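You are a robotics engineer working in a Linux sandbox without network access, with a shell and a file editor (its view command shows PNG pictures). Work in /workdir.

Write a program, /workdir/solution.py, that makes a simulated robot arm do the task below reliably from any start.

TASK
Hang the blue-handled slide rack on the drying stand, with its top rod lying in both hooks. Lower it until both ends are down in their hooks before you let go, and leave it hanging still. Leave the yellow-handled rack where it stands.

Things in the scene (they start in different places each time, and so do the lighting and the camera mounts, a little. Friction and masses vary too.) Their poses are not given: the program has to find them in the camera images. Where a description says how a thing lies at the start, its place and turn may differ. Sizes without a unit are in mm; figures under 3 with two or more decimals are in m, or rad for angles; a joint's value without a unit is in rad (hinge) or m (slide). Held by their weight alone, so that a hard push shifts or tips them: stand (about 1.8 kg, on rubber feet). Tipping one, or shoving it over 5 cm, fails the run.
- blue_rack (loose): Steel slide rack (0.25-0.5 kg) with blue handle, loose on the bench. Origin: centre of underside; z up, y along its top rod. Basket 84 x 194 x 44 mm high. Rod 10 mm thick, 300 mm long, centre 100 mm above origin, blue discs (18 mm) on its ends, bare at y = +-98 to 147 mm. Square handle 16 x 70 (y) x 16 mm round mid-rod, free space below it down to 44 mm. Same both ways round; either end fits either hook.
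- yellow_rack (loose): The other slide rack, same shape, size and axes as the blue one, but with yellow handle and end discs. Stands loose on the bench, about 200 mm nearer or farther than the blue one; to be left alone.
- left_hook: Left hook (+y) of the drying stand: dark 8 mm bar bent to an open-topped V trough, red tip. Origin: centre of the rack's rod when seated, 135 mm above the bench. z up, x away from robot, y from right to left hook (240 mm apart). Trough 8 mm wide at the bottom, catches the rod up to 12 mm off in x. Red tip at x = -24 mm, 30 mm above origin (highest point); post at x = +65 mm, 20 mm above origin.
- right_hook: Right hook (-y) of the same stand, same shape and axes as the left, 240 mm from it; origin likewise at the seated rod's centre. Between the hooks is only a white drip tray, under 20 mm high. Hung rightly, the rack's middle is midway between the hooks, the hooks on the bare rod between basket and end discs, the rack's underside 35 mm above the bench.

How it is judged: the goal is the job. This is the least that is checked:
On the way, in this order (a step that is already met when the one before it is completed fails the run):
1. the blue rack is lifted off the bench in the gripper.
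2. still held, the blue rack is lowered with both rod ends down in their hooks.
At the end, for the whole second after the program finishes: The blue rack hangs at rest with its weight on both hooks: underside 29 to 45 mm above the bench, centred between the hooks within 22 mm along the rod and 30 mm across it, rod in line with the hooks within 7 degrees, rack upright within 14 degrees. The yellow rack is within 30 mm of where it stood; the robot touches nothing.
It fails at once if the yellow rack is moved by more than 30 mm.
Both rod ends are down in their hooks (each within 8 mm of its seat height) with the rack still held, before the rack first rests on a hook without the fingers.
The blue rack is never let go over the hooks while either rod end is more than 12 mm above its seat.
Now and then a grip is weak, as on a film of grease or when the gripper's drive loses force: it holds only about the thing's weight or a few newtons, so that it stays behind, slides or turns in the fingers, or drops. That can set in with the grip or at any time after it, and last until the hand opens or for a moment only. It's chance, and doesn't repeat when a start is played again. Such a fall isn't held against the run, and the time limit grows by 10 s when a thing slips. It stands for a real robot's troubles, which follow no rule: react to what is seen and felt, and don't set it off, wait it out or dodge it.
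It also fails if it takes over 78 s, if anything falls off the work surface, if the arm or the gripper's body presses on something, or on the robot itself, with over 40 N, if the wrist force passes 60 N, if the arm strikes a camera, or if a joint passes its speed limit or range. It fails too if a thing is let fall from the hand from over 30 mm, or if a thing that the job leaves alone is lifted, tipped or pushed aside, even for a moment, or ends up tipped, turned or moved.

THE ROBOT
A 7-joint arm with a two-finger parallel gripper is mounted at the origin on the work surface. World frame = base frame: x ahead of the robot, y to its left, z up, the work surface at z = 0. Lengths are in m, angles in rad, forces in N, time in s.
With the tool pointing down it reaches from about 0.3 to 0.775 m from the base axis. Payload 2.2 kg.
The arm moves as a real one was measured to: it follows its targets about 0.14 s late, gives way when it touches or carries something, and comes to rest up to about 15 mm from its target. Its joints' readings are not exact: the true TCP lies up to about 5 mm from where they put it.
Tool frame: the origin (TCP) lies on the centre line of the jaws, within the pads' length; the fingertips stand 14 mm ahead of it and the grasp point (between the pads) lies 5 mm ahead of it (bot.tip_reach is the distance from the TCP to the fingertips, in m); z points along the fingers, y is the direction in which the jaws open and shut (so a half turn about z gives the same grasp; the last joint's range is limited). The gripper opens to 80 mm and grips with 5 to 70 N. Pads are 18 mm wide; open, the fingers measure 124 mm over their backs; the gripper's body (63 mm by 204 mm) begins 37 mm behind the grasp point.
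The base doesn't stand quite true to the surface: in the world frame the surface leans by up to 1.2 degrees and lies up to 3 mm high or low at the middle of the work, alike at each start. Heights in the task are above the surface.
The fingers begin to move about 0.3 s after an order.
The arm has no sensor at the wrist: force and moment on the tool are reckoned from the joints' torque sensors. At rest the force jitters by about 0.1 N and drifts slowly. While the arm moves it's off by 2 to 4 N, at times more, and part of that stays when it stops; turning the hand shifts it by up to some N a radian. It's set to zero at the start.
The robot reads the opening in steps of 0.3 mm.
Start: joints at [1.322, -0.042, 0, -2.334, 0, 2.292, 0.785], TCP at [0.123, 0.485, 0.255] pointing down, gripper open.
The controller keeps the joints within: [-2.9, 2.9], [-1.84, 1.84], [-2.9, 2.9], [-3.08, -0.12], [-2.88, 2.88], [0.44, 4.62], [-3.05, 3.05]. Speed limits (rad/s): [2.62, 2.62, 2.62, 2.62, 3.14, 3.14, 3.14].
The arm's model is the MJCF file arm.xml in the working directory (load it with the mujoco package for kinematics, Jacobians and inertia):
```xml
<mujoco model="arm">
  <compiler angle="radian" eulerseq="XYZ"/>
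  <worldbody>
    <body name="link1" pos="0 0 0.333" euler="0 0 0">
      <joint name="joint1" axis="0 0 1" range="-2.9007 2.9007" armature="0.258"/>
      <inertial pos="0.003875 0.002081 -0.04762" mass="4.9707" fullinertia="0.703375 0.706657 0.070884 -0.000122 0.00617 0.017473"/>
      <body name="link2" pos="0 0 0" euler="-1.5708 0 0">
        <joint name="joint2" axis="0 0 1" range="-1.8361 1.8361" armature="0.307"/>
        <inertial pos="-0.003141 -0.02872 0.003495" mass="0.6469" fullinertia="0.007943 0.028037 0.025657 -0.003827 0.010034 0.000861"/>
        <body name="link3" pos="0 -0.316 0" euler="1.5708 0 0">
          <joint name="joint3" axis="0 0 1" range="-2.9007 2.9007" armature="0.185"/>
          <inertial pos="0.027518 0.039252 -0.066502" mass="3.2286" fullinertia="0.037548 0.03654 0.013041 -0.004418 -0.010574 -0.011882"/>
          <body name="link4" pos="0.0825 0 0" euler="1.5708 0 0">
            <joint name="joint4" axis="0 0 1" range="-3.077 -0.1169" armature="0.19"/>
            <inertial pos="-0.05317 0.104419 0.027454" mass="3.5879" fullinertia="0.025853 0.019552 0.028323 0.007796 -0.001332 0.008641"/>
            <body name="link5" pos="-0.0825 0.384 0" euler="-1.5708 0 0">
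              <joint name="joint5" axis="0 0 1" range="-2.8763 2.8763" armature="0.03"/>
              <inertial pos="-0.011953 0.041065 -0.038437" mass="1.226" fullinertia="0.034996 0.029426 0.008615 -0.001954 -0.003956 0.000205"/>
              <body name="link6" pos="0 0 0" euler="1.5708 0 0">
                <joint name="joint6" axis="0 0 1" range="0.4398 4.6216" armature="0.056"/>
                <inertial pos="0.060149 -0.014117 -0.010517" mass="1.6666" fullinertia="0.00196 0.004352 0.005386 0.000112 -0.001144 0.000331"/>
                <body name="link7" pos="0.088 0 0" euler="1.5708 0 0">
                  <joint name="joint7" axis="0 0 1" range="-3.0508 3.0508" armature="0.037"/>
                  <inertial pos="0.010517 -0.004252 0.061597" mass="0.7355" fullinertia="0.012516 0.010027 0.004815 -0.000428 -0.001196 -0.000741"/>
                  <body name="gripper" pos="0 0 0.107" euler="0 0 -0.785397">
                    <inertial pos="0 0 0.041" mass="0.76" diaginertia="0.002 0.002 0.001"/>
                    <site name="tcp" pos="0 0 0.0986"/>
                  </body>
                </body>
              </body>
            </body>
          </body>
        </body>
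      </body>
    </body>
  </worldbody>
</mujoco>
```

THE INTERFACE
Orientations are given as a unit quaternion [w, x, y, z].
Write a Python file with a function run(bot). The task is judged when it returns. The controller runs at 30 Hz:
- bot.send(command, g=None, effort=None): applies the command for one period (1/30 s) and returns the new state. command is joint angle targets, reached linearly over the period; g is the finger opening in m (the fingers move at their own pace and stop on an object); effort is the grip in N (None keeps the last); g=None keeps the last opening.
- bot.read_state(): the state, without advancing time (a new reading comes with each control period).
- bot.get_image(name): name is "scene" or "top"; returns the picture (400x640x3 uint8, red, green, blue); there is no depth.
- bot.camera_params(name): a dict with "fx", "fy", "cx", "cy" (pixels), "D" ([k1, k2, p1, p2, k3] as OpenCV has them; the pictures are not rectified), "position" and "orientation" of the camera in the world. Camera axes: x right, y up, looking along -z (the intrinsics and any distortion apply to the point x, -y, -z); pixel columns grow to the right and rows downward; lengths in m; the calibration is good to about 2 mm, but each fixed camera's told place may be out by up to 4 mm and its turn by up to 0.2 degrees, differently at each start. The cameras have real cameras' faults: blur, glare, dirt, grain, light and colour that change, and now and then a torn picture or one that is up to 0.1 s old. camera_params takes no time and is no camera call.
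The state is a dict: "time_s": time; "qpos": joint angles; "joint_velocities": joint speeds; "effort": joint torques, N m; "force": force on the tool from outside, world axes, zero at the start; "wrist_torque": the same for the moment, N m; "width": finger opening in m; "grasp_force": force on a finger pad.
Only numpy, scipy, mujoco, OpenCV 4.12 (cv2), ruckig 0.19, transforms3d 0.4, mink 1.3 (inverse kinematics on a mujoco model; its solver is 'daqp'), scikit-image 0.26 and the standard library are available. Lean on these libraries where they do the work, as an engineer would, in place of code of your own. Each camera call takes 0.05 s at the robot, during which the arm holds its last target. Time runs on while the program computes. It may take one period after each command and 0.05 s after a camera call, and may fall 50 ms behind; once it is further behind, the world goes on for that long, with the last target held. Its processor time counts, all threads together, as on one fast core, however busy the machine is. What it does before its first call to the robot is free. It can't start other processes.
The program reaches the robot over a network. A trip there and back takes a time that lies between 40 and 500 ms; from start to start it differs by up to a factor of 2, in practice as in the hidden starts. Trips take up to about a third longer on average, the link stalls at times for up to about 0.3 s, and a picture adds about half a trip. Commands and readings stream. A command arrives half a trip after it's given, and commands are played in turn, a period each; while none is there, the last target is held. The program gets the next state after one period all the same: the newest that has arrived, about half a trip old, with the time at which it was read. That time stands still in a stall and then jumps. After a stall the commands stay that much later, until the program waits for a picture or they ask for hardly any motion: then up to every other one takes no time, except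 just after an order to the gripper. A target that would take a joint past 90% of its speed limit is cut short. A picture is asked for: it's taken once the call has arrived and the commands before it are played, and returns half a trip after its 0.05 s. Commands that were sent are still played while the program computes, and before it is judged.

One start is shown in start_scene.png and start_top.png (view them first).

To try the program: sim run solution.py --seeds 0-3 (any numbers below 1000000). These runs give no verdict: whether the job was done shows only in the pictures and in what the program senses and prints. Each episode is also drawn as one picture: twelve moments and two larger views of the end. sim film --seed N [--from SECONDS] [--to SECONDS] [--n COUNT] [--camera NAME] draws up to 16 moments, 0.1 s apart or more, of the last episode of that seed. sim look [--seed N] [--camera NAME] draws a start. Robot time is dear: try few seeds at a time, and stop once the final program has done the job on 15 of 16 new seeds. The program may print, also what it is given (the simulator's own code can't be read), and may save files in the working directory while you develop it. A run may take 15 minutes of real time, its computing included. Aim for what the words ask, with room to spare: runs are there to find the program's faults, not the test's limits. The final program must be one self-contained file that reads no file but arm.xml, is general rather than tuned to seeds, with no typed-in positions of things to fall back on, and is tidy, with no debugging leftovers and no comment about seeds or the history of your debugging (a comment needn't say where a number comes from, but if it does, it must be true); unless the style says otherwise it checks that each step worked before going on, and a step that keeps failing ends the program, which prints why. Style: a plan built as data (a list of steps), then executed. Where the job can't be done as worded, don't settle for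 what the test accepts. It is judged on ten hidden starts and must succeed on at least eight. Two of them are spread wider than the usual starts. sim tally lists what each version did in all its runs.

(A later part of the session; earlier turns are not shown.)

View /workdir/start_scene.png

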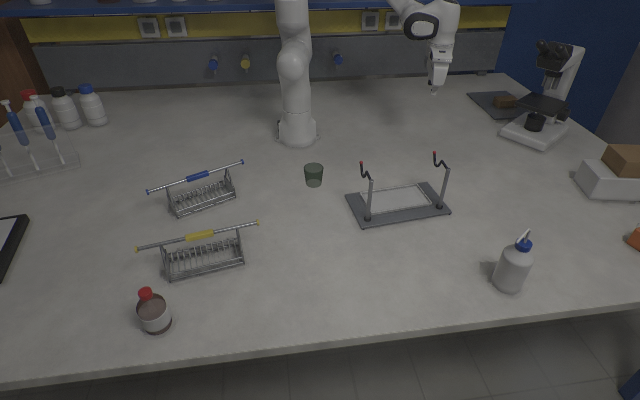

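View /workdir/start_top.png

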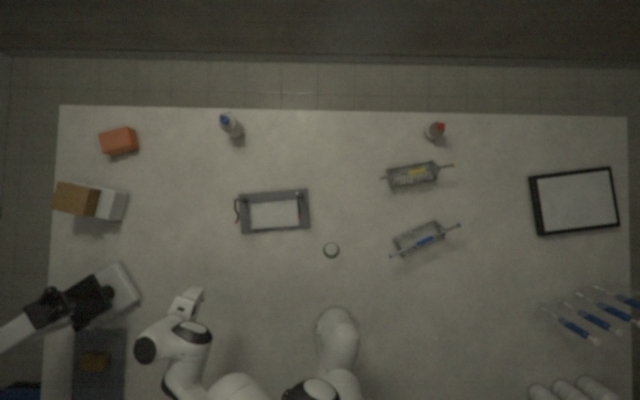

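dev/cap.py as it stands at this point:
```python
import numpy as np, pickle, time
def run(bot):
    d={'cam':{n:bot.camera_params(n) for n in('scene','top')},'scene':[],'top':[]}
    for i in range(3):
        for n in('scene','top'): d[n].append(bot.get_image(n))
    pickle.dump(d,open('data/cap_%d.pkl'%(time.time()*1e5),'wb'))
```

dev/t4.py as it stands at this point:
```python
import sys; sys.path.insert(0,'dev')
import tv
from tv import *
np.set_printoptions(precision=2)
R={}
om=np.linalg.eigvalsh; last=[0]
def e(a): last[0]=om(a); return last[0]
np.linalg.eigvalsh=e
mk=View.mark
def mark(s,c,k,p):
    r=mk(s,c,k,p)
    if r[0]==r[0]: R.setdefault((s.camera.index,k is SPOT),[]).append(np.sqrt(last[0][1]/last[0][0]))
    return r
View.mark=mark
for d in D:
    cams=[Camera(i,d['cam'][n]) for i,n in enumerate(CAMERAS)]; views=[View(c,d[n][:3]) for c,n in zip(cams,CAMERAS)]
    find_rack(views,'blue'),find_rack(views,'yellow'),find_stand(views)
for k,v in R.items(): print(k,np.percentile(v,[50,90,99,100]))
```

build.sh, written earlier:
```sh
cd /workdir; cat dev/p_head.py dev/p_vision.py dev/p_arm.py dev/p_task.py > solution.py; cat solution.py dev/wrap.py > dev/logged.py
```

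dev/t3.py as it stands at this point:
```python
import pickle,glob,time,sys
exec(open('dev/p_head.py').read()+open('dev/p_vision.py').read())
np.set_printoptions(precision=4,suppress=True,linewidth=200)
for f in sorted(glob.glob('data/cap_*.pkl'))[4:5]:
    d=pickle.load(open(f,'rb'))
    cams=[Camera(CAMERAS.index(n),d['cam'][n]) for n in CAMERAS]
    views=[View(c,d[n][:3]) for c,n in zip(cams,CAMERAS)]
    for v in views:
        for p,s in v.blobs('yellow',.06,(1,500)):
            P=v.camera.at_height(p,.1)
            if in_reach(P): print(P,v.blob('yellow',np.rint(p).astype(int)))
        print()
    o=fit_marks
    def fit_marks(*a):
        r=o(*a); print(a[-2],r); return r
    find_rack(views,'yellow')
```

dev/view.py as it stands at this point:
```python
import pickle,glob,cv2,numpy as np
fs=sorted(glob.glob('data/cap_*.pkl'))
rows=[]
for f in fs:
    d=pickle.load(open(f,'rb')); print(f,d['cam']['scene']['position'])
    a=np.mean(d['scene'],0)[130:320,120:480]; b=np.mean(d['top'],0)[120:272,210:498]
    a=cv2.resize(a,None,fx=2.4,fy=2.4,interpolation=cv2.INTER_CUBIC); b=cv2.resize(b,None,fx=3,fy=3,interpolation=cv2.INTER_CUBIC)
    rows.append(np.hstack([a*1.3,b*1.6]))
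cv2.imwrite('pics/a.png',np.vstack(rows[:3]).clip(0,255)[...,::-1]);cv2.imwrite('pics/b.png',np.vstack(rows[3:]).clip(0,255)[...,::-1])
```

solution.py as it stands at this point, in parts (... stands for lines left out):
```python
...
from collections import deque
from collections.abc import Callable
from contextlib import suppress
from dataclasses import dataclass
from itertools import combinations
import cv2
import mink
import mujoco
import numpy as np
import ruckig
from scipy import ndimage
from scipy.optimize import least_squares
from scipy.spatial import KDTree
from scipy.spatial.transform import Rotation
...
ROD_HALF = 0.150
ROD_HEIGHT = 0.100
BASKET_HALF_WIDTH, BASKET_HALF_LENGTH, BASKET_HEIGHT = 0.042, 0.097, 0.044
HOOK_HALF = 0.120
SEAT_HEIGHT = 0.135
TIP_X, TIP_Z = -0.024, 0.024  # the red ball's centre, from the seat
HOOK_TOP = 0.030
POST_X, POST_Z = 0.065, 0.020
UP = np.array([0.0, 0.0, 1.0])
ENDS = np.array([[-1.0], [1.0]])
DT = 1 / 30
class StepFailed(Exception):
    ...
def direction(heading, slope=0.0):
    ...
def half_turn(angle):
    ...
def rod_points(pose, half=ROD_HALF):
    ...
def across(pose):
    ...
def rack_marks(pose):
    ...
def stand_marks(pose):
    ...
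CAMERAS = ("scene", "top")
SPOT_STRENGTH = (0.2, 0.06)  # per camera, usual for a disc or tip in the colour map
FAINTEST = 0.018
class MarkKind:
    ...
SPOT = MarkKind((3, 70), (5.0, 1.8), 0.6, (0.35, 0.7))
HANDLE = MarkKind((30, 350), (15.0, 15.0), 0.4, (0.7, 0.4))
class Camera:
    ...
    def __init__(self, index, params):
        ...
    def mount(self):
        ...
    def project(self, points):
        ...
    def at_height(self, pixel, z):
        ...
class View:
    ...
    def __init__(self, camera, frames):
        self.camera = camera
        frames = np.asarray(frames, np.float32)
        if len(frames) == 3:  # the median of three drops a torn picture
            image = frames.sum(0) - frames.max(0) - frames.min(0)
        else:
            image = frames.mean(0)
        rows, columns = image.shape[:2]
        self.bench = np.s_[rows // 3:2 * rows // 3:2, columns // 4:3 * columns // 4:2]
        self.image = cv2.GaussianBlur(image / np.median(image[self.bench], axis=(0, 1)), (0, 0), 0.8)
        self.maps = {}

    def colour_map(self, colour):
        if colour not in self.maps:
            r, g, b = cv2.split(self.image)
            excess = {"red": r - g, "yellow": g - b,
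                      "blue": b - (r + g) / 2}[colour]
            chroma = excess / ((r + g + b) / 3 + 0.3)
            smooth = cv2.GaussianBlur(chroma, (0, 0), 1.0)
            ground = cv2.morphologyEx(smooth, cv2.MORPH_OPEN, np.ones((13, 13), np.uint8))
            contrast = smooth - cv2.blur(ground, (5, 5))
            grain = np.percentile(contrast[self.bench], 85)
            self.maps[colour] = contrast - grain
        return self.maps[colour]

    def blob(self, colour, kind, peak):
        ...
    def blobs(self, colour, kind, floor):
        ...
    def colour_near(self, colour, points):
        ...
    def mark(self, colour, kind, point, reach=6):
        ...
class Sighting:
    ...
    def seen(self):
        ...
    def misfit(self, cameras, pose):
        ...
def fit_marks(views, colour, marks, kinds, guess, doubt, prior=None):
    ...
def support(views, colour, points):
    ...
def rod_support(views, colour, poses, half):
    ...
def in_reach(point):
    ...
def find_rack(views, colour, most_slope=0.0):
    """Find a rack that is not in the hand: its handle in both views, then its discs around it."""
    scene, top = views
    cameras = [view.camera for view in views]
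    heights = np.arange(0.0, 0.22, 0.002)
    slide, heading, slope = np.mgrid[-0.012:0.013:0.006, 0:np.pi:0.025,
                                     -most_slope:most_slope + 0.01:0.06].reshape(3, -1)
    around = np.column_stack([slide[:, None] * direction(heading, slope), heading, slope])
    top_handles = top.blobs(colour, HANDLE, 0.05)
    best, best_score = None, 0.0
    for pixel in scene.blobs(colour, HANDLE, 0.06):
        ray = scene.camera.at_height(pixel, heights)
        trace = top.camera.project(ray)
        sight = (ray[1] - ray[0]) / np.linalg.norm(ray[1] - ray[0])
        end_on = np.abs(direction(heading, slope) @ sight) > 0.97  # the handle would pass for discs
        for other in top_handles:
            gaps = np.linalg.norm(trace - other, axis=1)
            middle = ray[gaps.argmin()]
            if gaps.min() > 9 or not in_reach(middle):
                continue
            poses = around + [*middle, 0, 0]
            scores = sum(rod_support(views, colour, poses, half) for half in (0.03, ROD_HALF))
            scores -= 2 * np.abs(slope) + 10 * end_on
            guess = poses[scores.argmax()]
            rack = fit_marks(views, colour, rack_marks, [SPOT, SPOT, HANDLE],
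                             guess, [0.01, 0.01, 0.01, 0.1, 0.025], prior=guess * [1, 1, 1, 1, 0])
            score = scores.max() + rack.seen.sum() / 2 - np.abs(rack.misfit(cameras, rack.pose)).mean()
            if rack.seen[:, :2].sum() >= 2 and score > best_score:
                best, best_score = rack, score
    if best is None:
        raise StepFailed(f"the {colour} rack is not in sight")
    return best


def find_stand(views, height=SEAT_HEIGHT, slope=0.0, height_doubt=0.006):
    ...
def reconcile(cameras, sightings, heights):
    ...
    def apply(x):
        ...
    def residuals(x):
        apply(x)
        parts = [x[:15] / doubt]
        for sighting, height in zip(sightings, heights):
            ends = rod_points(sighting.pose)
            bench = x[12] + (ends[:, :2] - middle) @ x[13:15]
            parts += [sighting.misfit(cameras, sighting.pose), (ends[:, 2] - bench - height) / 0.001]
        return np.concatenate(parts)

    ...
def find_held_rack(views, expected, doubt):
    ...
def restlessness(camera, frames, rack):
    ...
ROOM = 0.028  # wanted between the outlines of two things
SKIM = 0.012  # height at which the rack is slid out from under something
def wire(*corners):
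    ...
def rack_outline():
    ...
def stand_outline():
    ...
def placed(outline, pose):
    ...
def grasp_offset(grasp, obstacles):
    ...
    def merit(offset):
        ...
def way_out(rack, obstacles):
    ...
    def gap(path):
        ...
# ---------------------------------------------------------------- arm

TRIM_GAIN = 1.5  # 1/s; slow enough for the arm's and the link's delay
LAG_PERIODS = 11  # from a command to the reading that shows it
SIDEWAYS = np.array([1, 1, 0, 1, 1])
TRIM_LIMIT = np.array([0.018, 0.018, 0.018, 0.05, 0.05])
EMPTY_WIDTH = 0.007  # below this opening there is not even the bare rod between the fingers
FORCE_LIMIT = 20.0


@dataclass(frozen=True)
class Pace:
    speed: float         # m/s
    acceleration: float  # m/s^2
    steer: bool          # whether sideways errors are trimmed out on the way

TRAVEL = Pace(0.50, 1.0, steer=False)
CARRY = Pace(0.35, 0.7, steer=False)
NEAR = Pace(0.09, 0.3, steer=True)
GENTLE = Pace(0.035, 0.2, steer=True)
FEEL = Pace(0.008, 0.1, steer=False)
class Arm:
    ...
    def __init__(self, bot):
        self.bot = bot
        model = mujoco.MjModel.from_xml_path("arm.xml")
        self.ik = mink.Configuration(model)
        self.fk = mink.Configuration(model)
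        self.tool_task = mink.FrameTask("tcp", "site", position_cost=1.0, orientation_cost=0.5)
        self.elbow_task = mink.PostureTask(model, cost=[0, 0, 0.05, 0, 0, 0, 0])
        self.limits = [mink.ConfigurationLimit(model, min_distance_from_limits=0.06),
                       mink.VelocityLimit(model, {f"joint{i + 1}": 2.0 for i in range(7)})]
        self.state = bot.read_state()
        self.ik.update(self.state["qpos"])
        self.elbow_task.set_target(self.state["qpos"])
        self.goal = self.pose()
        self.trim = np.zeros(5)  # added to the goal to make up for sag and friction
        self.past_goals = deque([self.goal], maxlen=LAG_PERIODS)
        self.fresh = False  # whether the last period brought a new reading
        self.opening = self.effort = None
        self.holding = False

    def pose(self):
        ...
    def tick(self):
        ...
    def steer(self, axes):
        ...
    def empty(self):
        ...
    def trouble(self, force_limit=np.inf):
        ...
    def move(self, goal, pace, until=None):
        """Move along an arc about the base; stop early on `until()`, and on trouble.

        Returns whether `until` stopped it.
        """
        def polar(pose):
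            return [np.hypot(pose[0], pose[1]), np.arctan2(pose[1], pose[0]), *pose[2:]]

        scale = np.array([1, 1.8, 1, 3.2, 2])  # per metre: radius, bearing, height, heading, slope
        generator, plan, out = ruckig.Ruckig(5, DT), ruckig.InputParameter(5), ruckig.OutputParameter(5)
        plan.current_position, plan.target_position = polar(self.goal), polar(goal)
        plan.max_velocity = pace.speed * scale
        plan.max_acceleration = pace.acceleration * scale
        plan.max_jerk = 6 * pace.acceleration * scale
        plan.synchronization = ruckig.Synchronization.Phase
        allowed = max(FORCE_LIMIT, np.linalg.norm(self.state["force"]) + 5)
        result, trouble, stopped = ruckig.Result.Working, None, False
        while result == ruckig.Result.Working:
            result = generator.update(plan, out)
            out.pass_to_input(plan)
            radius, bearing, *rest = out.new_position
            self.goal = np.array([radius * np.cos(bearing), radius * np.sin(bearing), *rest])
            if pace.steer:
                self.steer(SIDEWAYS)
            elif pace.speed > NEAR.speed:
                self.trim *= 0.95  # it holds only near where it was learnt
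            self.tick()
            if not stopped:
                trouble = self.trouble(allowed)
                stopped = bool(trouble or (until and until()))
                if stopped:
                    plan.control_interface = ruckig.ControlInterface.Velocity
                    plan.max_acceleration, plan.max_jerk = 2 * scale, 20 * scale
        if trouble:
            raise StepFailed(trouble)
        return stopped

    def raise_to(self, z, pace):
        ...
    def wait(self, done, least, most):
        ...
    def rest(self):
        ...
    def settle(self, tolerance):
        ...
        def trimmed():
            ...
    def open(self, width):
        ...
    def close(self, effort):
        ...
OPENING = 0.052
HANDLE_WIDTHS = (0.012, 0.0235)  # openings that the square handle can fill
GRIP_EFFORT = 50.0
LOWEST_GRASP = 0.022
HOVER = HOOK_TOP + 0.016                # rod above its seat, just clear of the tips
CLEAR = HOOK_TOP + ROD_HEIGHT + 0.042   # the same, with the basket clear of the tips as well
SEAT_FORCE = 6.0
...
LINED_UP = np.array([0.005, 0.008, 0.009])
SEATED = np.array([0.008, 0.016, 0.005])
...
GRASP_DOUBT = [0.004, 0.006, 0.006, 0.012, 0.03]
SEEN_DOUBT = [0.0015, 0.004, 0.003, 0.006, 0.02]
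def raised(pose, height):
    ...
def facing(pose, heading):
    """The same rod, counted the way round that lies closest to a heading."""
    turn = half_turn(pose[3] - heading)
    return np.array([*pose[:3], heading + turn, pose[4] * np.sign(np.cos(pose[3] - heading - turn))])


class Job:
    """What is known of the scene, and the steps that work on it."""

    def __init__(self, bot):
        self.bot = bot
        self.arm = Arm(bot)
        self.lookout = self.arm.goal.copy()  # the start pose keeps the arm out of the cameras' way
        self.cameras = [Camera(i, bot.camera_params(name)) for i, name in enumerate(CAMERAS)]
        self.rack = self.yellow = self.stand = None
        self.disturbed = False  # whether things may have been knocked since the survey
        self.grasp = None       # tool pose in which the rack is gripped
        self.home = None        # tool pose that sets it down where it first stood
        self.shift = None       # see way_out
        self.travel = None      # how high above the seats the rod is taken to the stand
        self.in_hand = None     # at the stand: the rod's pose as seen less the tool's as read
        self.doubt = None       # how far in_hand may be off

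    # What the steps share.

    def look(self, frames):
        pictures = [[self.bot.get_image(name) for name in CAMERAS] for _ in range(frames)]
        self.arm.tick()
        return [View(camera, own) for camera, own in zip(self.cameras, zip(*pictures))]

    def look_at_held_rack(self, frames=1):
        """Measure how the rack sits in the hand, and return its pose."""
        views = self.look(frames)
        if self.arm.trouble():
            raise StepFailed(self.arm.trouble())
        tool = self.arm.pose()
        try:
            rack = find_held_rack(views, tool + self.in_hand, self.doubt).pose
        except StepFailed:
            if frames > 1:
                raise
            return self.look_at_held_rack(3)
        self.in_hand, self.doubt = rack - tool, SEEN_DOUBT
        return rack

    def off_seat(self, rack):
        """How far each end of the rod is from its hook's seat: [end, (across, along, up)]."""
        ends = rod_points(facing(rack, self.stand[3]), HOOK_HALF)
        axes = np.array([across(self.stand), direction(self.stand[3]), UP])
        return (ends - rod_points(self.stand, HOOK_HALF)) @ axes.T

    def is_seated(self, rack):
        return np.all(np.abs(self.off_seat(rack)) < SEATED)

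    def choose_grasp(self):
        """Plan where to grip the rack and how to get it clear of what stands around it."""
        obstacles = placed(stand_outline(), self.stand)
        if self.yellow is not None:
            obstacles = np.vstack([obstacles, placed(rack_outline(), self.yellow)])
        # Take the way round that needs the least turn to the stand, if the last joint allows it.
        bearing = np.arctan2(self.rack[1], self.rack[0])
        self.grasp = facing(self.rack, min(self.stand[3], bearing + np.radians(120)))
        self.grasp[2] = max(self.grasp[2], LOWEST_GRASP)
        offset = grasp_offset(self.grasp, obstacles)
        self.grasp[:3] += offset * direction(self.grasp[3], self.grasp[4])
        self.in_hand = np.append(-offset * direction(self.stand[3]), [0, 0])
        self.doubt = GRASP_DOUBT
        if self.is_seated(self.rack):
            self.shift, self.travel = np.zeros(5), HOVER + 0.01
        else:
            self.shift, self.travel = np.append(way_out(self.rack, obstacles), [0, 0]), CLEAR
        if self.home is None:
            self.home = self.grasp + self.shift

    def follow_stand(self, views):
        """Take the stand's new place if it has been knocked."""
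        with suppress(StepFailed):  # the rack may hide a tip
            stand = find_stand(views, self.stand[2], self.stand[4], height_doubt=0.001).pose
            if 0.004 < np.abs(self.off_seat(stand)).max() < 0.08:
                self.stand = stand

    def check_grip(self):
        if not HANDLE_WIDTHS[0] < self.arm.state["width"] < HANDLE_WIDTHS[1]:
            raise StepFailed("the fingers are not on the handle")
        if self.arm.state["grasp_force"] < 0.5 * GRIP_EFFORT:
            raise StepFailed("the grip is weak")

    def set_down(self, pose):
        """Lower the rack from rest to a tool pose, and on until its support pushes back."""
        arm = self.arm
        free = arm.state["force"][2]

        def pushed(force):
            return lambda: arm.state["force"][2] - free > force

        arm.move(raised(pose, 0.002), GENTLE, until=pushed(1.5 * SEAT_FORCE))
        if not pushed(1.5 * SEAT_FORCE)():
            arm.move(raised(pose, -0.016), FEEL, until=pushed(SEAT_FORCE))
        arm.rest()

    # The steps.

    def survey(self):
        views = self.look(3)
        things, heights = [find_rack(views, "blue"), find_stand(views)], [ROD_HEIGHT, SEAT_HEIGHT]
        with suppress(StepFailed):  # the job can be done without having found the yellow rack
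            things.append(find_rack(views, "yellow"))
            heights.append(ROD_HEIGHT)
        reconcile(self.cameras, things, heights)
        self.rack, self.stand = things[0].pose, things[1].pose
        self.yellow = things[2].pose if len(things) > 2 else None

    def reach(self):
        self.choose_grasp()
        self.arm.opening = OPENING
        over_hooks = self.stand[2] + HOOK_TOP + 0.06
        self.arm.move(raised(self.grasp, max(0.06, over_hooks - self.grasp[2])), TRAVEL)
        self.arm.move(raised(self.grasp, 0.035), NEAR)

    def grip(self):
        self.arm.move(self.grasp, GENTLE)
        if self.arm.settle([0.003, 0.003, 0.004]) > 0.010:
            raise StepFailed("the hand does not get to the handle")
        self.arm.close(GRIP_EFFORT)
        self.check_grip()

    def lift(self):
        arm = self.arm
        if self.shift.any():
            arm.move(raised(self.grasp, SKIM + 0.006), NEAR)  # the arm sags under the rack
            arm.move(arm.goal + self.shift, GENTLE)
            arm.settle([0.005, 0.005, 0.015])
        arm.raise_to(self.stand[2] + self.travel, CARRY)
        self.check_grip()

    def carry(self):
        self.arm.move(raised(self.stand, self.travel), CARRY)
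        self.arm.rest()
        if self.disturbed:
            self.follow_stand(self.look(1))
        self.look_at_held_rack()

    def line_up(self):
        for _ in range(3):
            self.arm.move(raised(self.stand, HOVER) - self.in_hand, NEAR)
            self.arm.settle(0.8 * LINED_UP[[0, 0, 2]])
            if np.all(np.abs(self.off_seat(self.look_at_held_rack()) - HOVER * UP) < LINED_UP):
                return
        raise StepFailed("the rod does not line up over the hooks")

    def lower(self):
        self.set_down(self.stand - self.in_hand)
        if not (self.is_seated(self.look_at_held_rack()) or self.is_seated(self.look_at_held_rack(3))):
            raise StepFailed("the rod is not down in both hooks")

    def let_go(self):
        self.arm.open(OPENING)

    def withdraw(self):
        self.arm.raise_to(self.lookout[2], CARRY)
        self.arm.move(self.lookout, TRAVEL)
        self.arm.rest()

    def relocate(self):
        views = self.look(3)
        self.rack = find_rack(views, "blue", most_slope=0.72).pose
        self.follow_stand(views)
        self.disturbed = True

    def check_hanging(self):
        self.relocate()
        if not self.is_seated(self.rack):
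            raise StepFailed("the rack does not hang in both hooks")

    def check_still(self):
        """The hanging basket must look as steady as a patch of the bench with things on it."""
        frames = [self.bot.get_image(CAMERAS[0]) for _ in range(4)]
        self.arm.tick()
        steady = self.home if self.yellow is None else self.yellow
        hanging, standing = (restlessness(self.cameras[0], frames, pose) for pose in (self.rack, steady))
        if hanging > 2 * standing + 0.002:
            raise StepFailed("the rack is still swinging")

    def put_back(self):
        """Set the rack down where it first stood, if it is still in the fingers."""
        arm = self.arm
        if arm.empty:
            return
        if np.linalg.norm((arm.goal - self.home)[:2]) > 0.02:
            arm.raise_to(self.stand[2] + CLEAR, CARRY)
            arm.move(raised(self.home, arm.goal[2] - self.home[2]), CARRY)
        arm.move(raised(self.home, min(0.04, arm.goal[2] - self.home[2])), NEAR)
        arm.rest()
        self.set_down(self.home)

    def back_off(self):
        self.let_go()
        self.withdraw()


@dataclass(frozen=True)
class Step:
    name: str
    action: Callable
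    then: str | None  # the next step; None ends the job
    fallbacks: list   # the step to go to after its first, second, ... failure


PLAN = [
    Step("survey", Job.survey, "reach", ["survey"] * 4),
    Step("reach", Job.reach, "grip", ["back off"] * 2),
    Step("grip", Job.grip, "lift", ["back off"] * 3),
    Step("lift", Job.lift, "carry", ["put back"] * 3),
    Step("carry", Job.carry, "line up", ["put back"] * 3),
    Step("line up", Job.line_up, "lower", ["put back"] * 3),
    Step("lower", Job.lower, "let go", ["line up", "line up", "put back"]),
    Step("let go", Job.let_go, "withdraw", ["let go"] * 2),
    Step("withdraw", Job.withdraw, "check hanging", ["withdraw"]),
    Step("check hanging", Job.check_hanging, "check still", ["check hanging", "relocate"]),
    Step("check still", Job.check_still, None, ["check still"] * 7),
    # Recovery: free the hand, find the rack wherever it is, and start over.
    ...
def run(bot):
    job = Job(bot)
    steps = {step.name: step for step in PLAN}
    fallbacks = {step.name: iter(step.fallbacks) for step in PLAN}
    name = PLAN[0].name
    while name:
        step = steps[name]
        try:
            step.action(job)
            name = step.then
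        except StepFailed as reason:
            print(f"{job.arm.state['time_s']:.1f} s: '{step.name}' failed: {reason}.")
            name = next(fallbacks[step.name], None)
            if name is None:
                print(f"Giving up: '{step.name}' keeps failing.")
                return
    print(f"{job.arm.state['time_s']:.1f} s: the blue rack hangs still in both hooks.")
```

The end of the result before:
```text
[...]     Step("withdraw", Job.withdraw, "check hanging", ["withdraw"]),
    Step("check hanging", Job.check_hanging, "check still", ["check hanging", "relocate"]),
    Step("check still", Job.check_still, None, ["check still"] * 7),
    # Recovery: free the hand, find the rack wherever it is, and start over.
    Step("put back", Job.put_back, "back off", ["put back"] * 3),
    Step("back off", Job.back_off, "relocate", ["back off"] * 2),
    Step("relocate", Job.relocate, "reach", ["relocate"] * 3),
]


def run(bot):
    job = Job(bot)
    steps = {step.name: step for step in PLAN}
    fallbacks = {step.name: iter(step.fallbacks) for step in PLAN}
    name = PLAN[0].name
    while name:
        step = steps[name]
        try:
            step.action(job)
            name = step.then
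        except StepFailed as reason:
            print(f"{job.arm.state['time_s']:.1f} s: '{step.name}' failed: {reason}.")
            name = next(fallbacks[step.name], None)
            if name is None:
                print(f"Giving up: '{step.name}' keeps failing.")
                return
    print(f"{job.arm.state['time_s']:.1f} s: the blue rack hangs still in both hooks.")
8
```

```bash
cd /workdir; python - <<'E'
s=open('dev/p_task.py').read()
s=s.replace('''    def put_back(self):''','''    def check_yellow(self):
        if self.yellow is not None:
            now = facing(find_rack(self.look(1), "yellow").pose, self.yellow[3])
            moved = np.linalg.norm(rod_points(now) - rod_points(self.yellow), axis=1).max()
            if moved > 0.008:
                raise StepFailed(f"the yellow rack seems to have moved by {moved * 1000:.0f} mm")

    def put_back(self):''')
s=s.replace('''Job.check_still, None, ["check still"] * 7),
''','''Job.check_still, "check yellow", ["check still"] * 7),
    Step("check yellow", Job.check_yellow, None, ["check yellow"]),
''')
s=s.replace('''        """The hanging basket must look as steady as a patch of the bench with things on it."""''','''        """The basket must look about as steady as the yellow one (or else the bare bench)."""''')
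s=s.replace('''        hanging, standing = (restlessness(self.cameras[0], frames, pose) for pose in (self.rack, steady))
''','''        hanging = restlessness(self.cameras[0], frames, self.rack)
        standing = restlessness(self.cameras[0], frames, steady)
''')
s=s.replace('''        if not (self.is_seated(self.look_at_held_rack()) or self.is_seated(self.look_at_held_rack(3))):''','''        if not any(self.is_seated(self.look_at_held_rack(frames)) for frames in (1, 3)):''')
s=s.replace('''    turn = half_turn(pose[3] - heading)
    return np.array([*pose[:3], heading + turn, pose[4] * np.sign(np.cos(pose[3] - heading - turn))])''','''    heading = heading + half_turn(pose[3] - heading)
    return np.array([*pose[:3], heading, pose[4] * np.sign(np.cos(pose[3] - heading))])''')
s=s.replace('''    print(f"{job.arm.state['time_s']:.1f} s: the blue rack hangs still in both hooks.")''','''    print(f"{job.arm.state['time_s']:.1f} s: the blue rack hangs still in both hooks; its ends are "
          f"{np.round(job.off_seat(job.rack) * 1000).tolist()} mm off their seats (across, along, up).")''')
open('dev/p_task.py','w').write(s)
s=open('dev/p_arm.py').read()
s=s.replace('''        generator, plan, out = ruckig.Ruckig(5, DT), ruckig.InputParameter(5), ruckig.OutputParameter(5)
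''','''        generator = ruckig.Ruckig(5, DT)
        plan, out = ruckig.InputParameter(5), ruckig.OutputParameter(5)
''').replace('''stop early on `until()`, and on trouble.

        Returns whether `until` stopped it.
        """''','''stop early on `until()`, and on trouble."""''').replace("        return stopped\n","")
s=s.replace('''        self.ik = mink''','''        model.jnt_range[3, 1] = -0.55  # keeps the elbow from straightening
        self.ik = mink''')
open('dev/p_arm.py','w').write(s)
s=open('dev/p_vision.py').read()
s=s.replace('''        self.image = cv2.GaussianBlur(image / np.median(image[self.bench], axis=(0, 1)), (0, 0), 0.8)''','''        grey = np.median(image[self.bench], axis=(0, 1))
        self.image = cv2.GaussianBlur(image / grey, (0, 0), 0.8)''').replace('''"yellow": g - b,
                      "blue"''','''"yellow": g - b, "blue"''')
s=s.replace('''            score = scores.max() + rack.seen.sum() / 2 - np.abs(rack.misfit(cameras, rack.pose)).mean()''','''            misfit = np.abs(rack.misfit(cameras, rack.pose)).mean()
            score = scores.max() + rack.seen.sum() / 2 - misfit''')
s=s.replace('''            parts += [sighting.misfit(cameras, sighting.pose), (ends[:, 2] - bench - height) / 0.001]''','''            parts.append(sighting.misfit(cameras, sighting.pose))
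            parts.append((ends[:, 2] - bench - height) / 0.001)''')
open('dev/p_vision.py','w').write(s)
E
sh dev/build.sh; cat > dev/kin.py <<'E'
exec(open('solution.py').read())
np.set_printoptions(precision=2,suppress=True,linewidth=200)
class Bot:
    def __init__(s): s.q=np.array([1.322,-0.042,0,-2.334,0,2.292,0.785]); s.t=0; s.Q=[s.q]
    def read_state(s): return dict(time_s=s.t,qpos=s.q,force=np.zeros(3),width=.016,joint_velocities=np.zeros(7))
    def send(s,q,g=None,e=None): s.q=q.copy(); s.t+=DT; s.Q.append(s.q); return s.read_state()
rng=np.random.default_rng(1); W=[]
for k in range(150):
    b=Bot(); a=Arm(b); home=a.goal.copy()
    r,be=rng.uniform(.32,.79),rng.uniform(-1,-.05); rack=np.array([r*np.cos(be),r*np.sin(be),.1,rng.uniform(0,np.pi),rng.normal(0,.01)])
    r2,b2=rng.uniform(.4,.78),rng.uniform(.05,.9); st=np.array([r2*np.cos(b2),r2*np.sin(b2),.137,1.57+rng.uniform(-.7,.7),.005])
    g=facing(rack,min(st[3],be+np.radians(120))); E=[]
    for p,pc in((raised(g,.13),TRAVEL),(raised(g,.035),NEAR),(g,GENTLE),(raised(g,.21),CARRY),(raised(st,CLEAR),CARRY),(raised(st,HOVER),NEAR),(raised(st,HOVER)+rng.normal(0,1e-3,5),NEAR),(st,GENTLE),(raised(st,.12),CARRY),(home,TRAVEL)):
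        a.move(p,pc); E.append(np.abs(rod_points(a.pose())-rod_points(p)).max()*1e3)
    Q=np.array(b.Q); v=np.abs(np.diff(Q,axis=0)).max(0)*30; W.append(np.r_[Q.min(0),Q.max(0),v])
    if max(E)>2: print('r %.3f r2 %.3f'%(r,r2),np.array(E),v)
    n=rng.integers(1,30); c=iter(range(999)); a.move(raised(g,.2),TRAVEL,until=lambda:next(c)>n); a.move(a.goal,CARRY)
W=np.array(W); print(W.min(0)[:7],W.max(0)[7:14],W.max(0)[14:])
E
python dev/kin.py; python -m pyflakes solution.py 2>&1 | head; awk 'length>100' solution.py
```

```text
r 0.787 r2 0.712 [0.   0.37 0.04 5.21 0.   0.21 0.39 0.21 0.04 0.01] [0.9  0.91 0.   1.35 0.01 0.88 1.71]
[-1.   -0.68 -0.18 -2.95 -0.07  1.58 -2.77] [ 1.35  1.11  0.04 -0.61  0.06  2.89  1.02] [1.75 1.23 1.63 1.93 0.39 1.3  2.  ]
    parts += [wire((-x, -y, z), (x, -y, z), (x, y, z), (-x, y, z), (-x, -y, z)) for z in (floor, rim)]
          f"{np.round(job.off_seat(job.rack) * 1000).tolist()} mm off their seats (across, along, up).")
```

```bash
cd /workdir; python - <<'E'
s=open('dev/p_arm.py').read()
s=s.replace('''{f"joint{i + 1}": 2.0 for i in range(7)})]''','''{f"joint{i + 1}": speed
                                                  for i, speed in enumerate(JOINT_SPEEDS)})]''').replace("[1, 1.8, 1, 3.2, 2]","[1, 1.8, 1, 2.8, 2]").replace("FORCE_LIMIT = 20.0\n","FORCE_LIMIT = 20.0\nJOINT_SPEEDS = [2.0] * 4 + [2.35] * 3\n")
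open('dev/p_arm.py','w').write(s)
s=open('dev/p_geo.py').read().replace("(-x, -y, z)) for z in","(-x, -y, z))\n              for z in");open('dev/p_geo.py','w').write(s)
s=open('dev/p_task.py').read().replace('''    print(f"{job.arm.state['time_s']:.1f} s: the blue rack hangs still in both hooks; its ends are "
          f"{np.round(job.off_seat(job.rack) * 1000).tolist()} mm off their seats (across, along, up).")''','''    offsets = np.rint(job.off_seat(job.rack) * 1000).astype(int).tolist()
    print(f"{job.arm.state['time_s']:.1f} s: the blue rack hangs still in both hooks; "
          f"its ends are {offsets} mm off their seats (across, along, up).")''');open('dev/p_task.py','w').write(s)
E
sh dev/build.sh; python dev/kin.py; sim run solution.py --seeds 200-207
```

```text
r 0.787 r2 0.712 [0.   0.37 0.04 5.21 0.   0.21 0.39 0.21 0.04 0.01] [0.9  0.91 0.   1.35 0.01 0.88 1.71]
[-1.   -0.68 -0.   -2.95 -0.07  1.58 -2.77] [ 1.32  1.11  0.   -0.61  0.06  2.89  1.02] [0.91 1.23 0.   1.93 0.1  1.3  2.27]
seed 200: ran (34.52 s, 0.32 s of it while the program computed)
  peaks (forces smoothed over 0.04 s; joint_speed as a share of its limit): {'wrist_N': 5.15, 'joint_speed': 0.37}
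  printed:
    33.0 s: the blue rack hangs still in both hooks; its ends are [[-2, -1, -1], [0, -1, 1]] mm off their seats (across, along, up).
seed 201: ran (57.74 s, 0.41 s of it while the program computed)
  peaks (forces smoothed over 0.04 s; joint_speed as a share of its limit): {'wrist_N': 5.92, 'joint_speed': 0.54}
  printed:
    12.8 s: 'lift' failed: the rack has slipped out of the fingers.
    56.1 s: the blue rack hangs still in both hooks; its ends are [[-3, -1, -1], [0, -1, 1]] mm off their seats (across, along, up).
seed 202: ran (30.91 s, 0.29 s of it while the program computed)
  peaks (forces smoothed over 0.04 s; joint_speed as a share of its limit): {'wrist_N': 6.66, 'joint_speed': 0.45}
  printed:
    29.4 s: the blue rack hangs still in both hooks; its ends are [[-2, -1, -1], [-1, -1, -1]] mm off their seats (across, along, up).
seed 203: ran (12.06 s)
  peaks (forces smoothed over 0.04 s; joint_speed as a share of its limit): {'wrist_N': 0.03, 'joint_speed': 0.0}
  printed:
    2.0 s: 'survey' failed: the blue rack is not in sight.
    4.2 s: 'survey' failed: the blue rack is not in sight.
    6.3 s: 'survey' failed: the blue rack is not in sight.
    8.5 s: 'survey' failed: the blue rack is not in sight.
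    10.6 s: 'survey' failed: the blue rack is not in sight.
    Giving up: 'survey' keeps failing.
seed 204: ran (35.92 s, 0.28 s of it while the program computed)
  peaks (forces smoothed over 0.04 s; joint_speed as a share of its limit): {'wrist_N': 6.31, 'joint_speed': 0.51}
  printed:
    34.3 s: the blue rack hangs still in both hooks; its ends are [[-2, -2, -1], [0, -2, 0]] mm off their seats (across, along, up).
seed 205: ran (33.33 s, 0.47 s of it while the program computed)
  peaks (forces smoothed over 0.04 s; joint_speed as a share of its limit): {'wrist_N': 6.9, 'joint_speed': 0.36}
  printed:
    31.9 s: the blue rack hangs still in both hooks; its ends are [[-1, 0, 0], [-1, 0, 0]] mm off their seats (across, along, up).
seed 206: ran (33.08 s, 0.81 s of it while the program computed)
  peaks (forces smoothed over 0.04 s; joint_speed as a share of its limit): {'wrist_N': 6.37, 'joint_speed': 0.37}
  printed:
    31.6 s: the blue rack hangs still in both hooks; its ends are [[-2, -1, -1], [0, -1, 0]] mm off their seats (across, along, up).
seed 207: ran (31.82 s, 0.31 s of it while the program computed)
  peaks (forces smoothed over 0.04 s; joint_speed as a share of its limit): {'wrist_N': 5.73, 'joint_speed': 0.38}
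  printed:
    30.4 s: the blue rack hangs still in both hooks; its ends are [[-3, 0, -2], [-1, 0, 0]] mm off their seats (across, along, up).
seed 200 drawn, picture: /workdir/pics/film_62_200.png
seed 201 drawn, picture: /workdir/pics/film_62_201.png
seed 202 drawn, picture: /workdir/pics/film_62_202.png
seed 203 drawn, picture: /workdir/pics/film_62_203.png
seed 204 drawn, picture: /workdir/pics/film_62_204.png
seed 205 drawn, picture: /workdir/pics/film_62_205.png
seed 206 drawn, picture: /workdir/pics/film_62_206.png
seed 207 drawn, picture: /workdir/pics/film_62_207.png
8 run
```

```bash
cd /workdir; sim run dev/cap.py --seeds 203 | tail -1; f=$(ls -t data/cap_* | head -1); cp $f data/c203.pkl; cat > dev/t4.py <<'E'
import pickle
exec(open('solution.py').read())
np.set_printoptions(precision=2,suppress=True,linewidth=200)
d=pickle.load(open('data/c203.pkl','rb'))
cams=[Camera(i,d['cam'][n]) for i,n in enumerate(CAMERAS)]; views=[View(c,d[n][:3]) for c,n in zip(cams,CAMERAS)]
r=[]
for k in (0,1):
    f=lambda v:(v.image*170 if k==0 else np.dstack([v.colour_map(c) for c in('red','yellow','blue')])*(800,2000)[v.camera.index])
    r.append(np.hstack([cv2.resize(f(views[0])[130:320,100:460],None,fx=2.4,fy=2.4,interpolation=cv2.INTER_CUBIC), cv2.resize(f(views[1])[120:272,210:498],None,fx=3,fy=3,interpolation=cv2.INTER_CUBIC)]))
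cv2.imwrite('pics/a.png',np.vstack(r).clip(0,255)[...,::-1].astype(np.uint8))
for v in views:
  for kind in (HANDLE,SPOT):
    for p in v.blobs('blue',kind,.03):
        P=v.camera.at_height(p,.1); u=np.rint(p).astype(int)
        if in_reach(P): print(v.camera.index,kind is SPOT,P*1e3,p,v.colour_map('blue')[u[1],u[0]])
o=fit_marks
def fit_marks(*a,**k):
    r=o(*a,**k); print(a[4],r.pose,r.pixels.ravel()); return r
print(find_rack(views,'blue'))
E
python dev/t4.py
```

View /workdir/pics/a.png

```text
1 run
0 False [ 744.17 -228.12  100.  ] [228.9  263.18] 0.067905895
0 False [ 745.34 -218.84  100.  ] [232.88 263.12] 0.06145283
0 False [ 690.69 -214.66  100.  ] [235.17 247.23] 0.027695756
0 False [ 741.87 -261.68  100.  ] [214.41 263.98] 0.041597888
0 False [ 702.   -139.94  100.  ] [265.7  247.35] 0.04064745
0 False [632.42 381.59 100.  ] [451.36 212.11] 0.031220786
0 False [ 529.37 -179.61  100.  ] [248.99 207.2 ] 0.029680513
0 False [ 822.37 -251.7   100.  ] [216.72 289.74] 0.022939894
0 False [ 817.9  -187.42  100.  ] [246.42 284.9 ] 0.016496748
0 False [ 821.25 -238.16  100.  ] [223.05 288.64] 0.020679768
0 False [ 557.87 -113.7   100.  ] [272.98 211.29] 0.032474384
0 False [ 817.23 -176.14  100.  ] [251.54 284.1 ] 0.026529908
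0 False [ 661.98 -159.03  100.  ] [257.52 237.45] 0.020269878
0 False [ 600.72 -241.16  100.  ] [225.74 225.2 ] 0.029397279
0 False [786.78 312.37 100.  ] [451.73 252.54] 0.02086352
0 False [ 819.44 -204.54  100.  ] [238.59 286.29] 0.010558005
0 False [ 700.34 -116.46  100.  ] [275.14 245.96] 0.0389301
0 True [543.05 401.57 100.  ] [444.89 193.47] 0.04295571
0 True [467.42 -60.15 100.  ] [289.18 191.48] 0.042450048
0 True [ 654.59 -264.73  100.  ] [215.39 239.51] 0.037082117
0 True [ 526.31 -173.31  100.  ] [251.23 206.36] 0.03363949
0 True [568.41 134.53 100.  ] [360.42 206.01] 0.035308473
0 True [ 558.09 -114.4   100.  ] [272.73 211.36] 0.032474384
0 True [793.41 313.69 100.  ] [453.39 254.35] 0.023822106
1 False [ 538.11 -188.74  100.  ] [382.6  200.44] 0.2823957
1 False [ 709.76 -130.59  100.  ] [366.67 157.75] 0.05558199
1 False [538.21 124.63 100.  ] [303.44 202.15] 0.043385692
1 False [ 716.43 -274.92  100.  ] [402.9  155.24] 0.039689828
1 False [ 493.79 -100.65  100.  ] [360.61 212.14] 0.033011988
1 False [ 657.57 -144.57  100.  ] [370.56 170.68] 0.040336467
1 False [ 606.04 -320.03  100.  ] [415.26 182.59] 0.03996928
1 False [ 696.42 -263.93  100.  ] [400.3  160.29] 0.013285672
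1 False [ 514.43 -141.35  100.  ] [370.78 206.69] 0.022693155
1 False [649.24 215.05 100.  ] [280.28 174.82] 0.027404735
1 True [ 711.67 -277.27  100.  ] [403.53 156.42] 0.046031654
1 True [470.38 -59.   100.  ] [350.22 218.3 ] 0.04189305
1 True [ 606.01 -320.72  100.  ] [415.43 182.6 ] 0.03996928
Traceback (most recent call last):
  File "/workdir/dev/t4.py", line 19, in <module>
    print(find_rack(views,'blue'))
          ~~~~~~~~~^^^^^^^^^^^^^^
  File "<string>", line 293, in find_rack
StepFailed: the blue rack is not in sight
```

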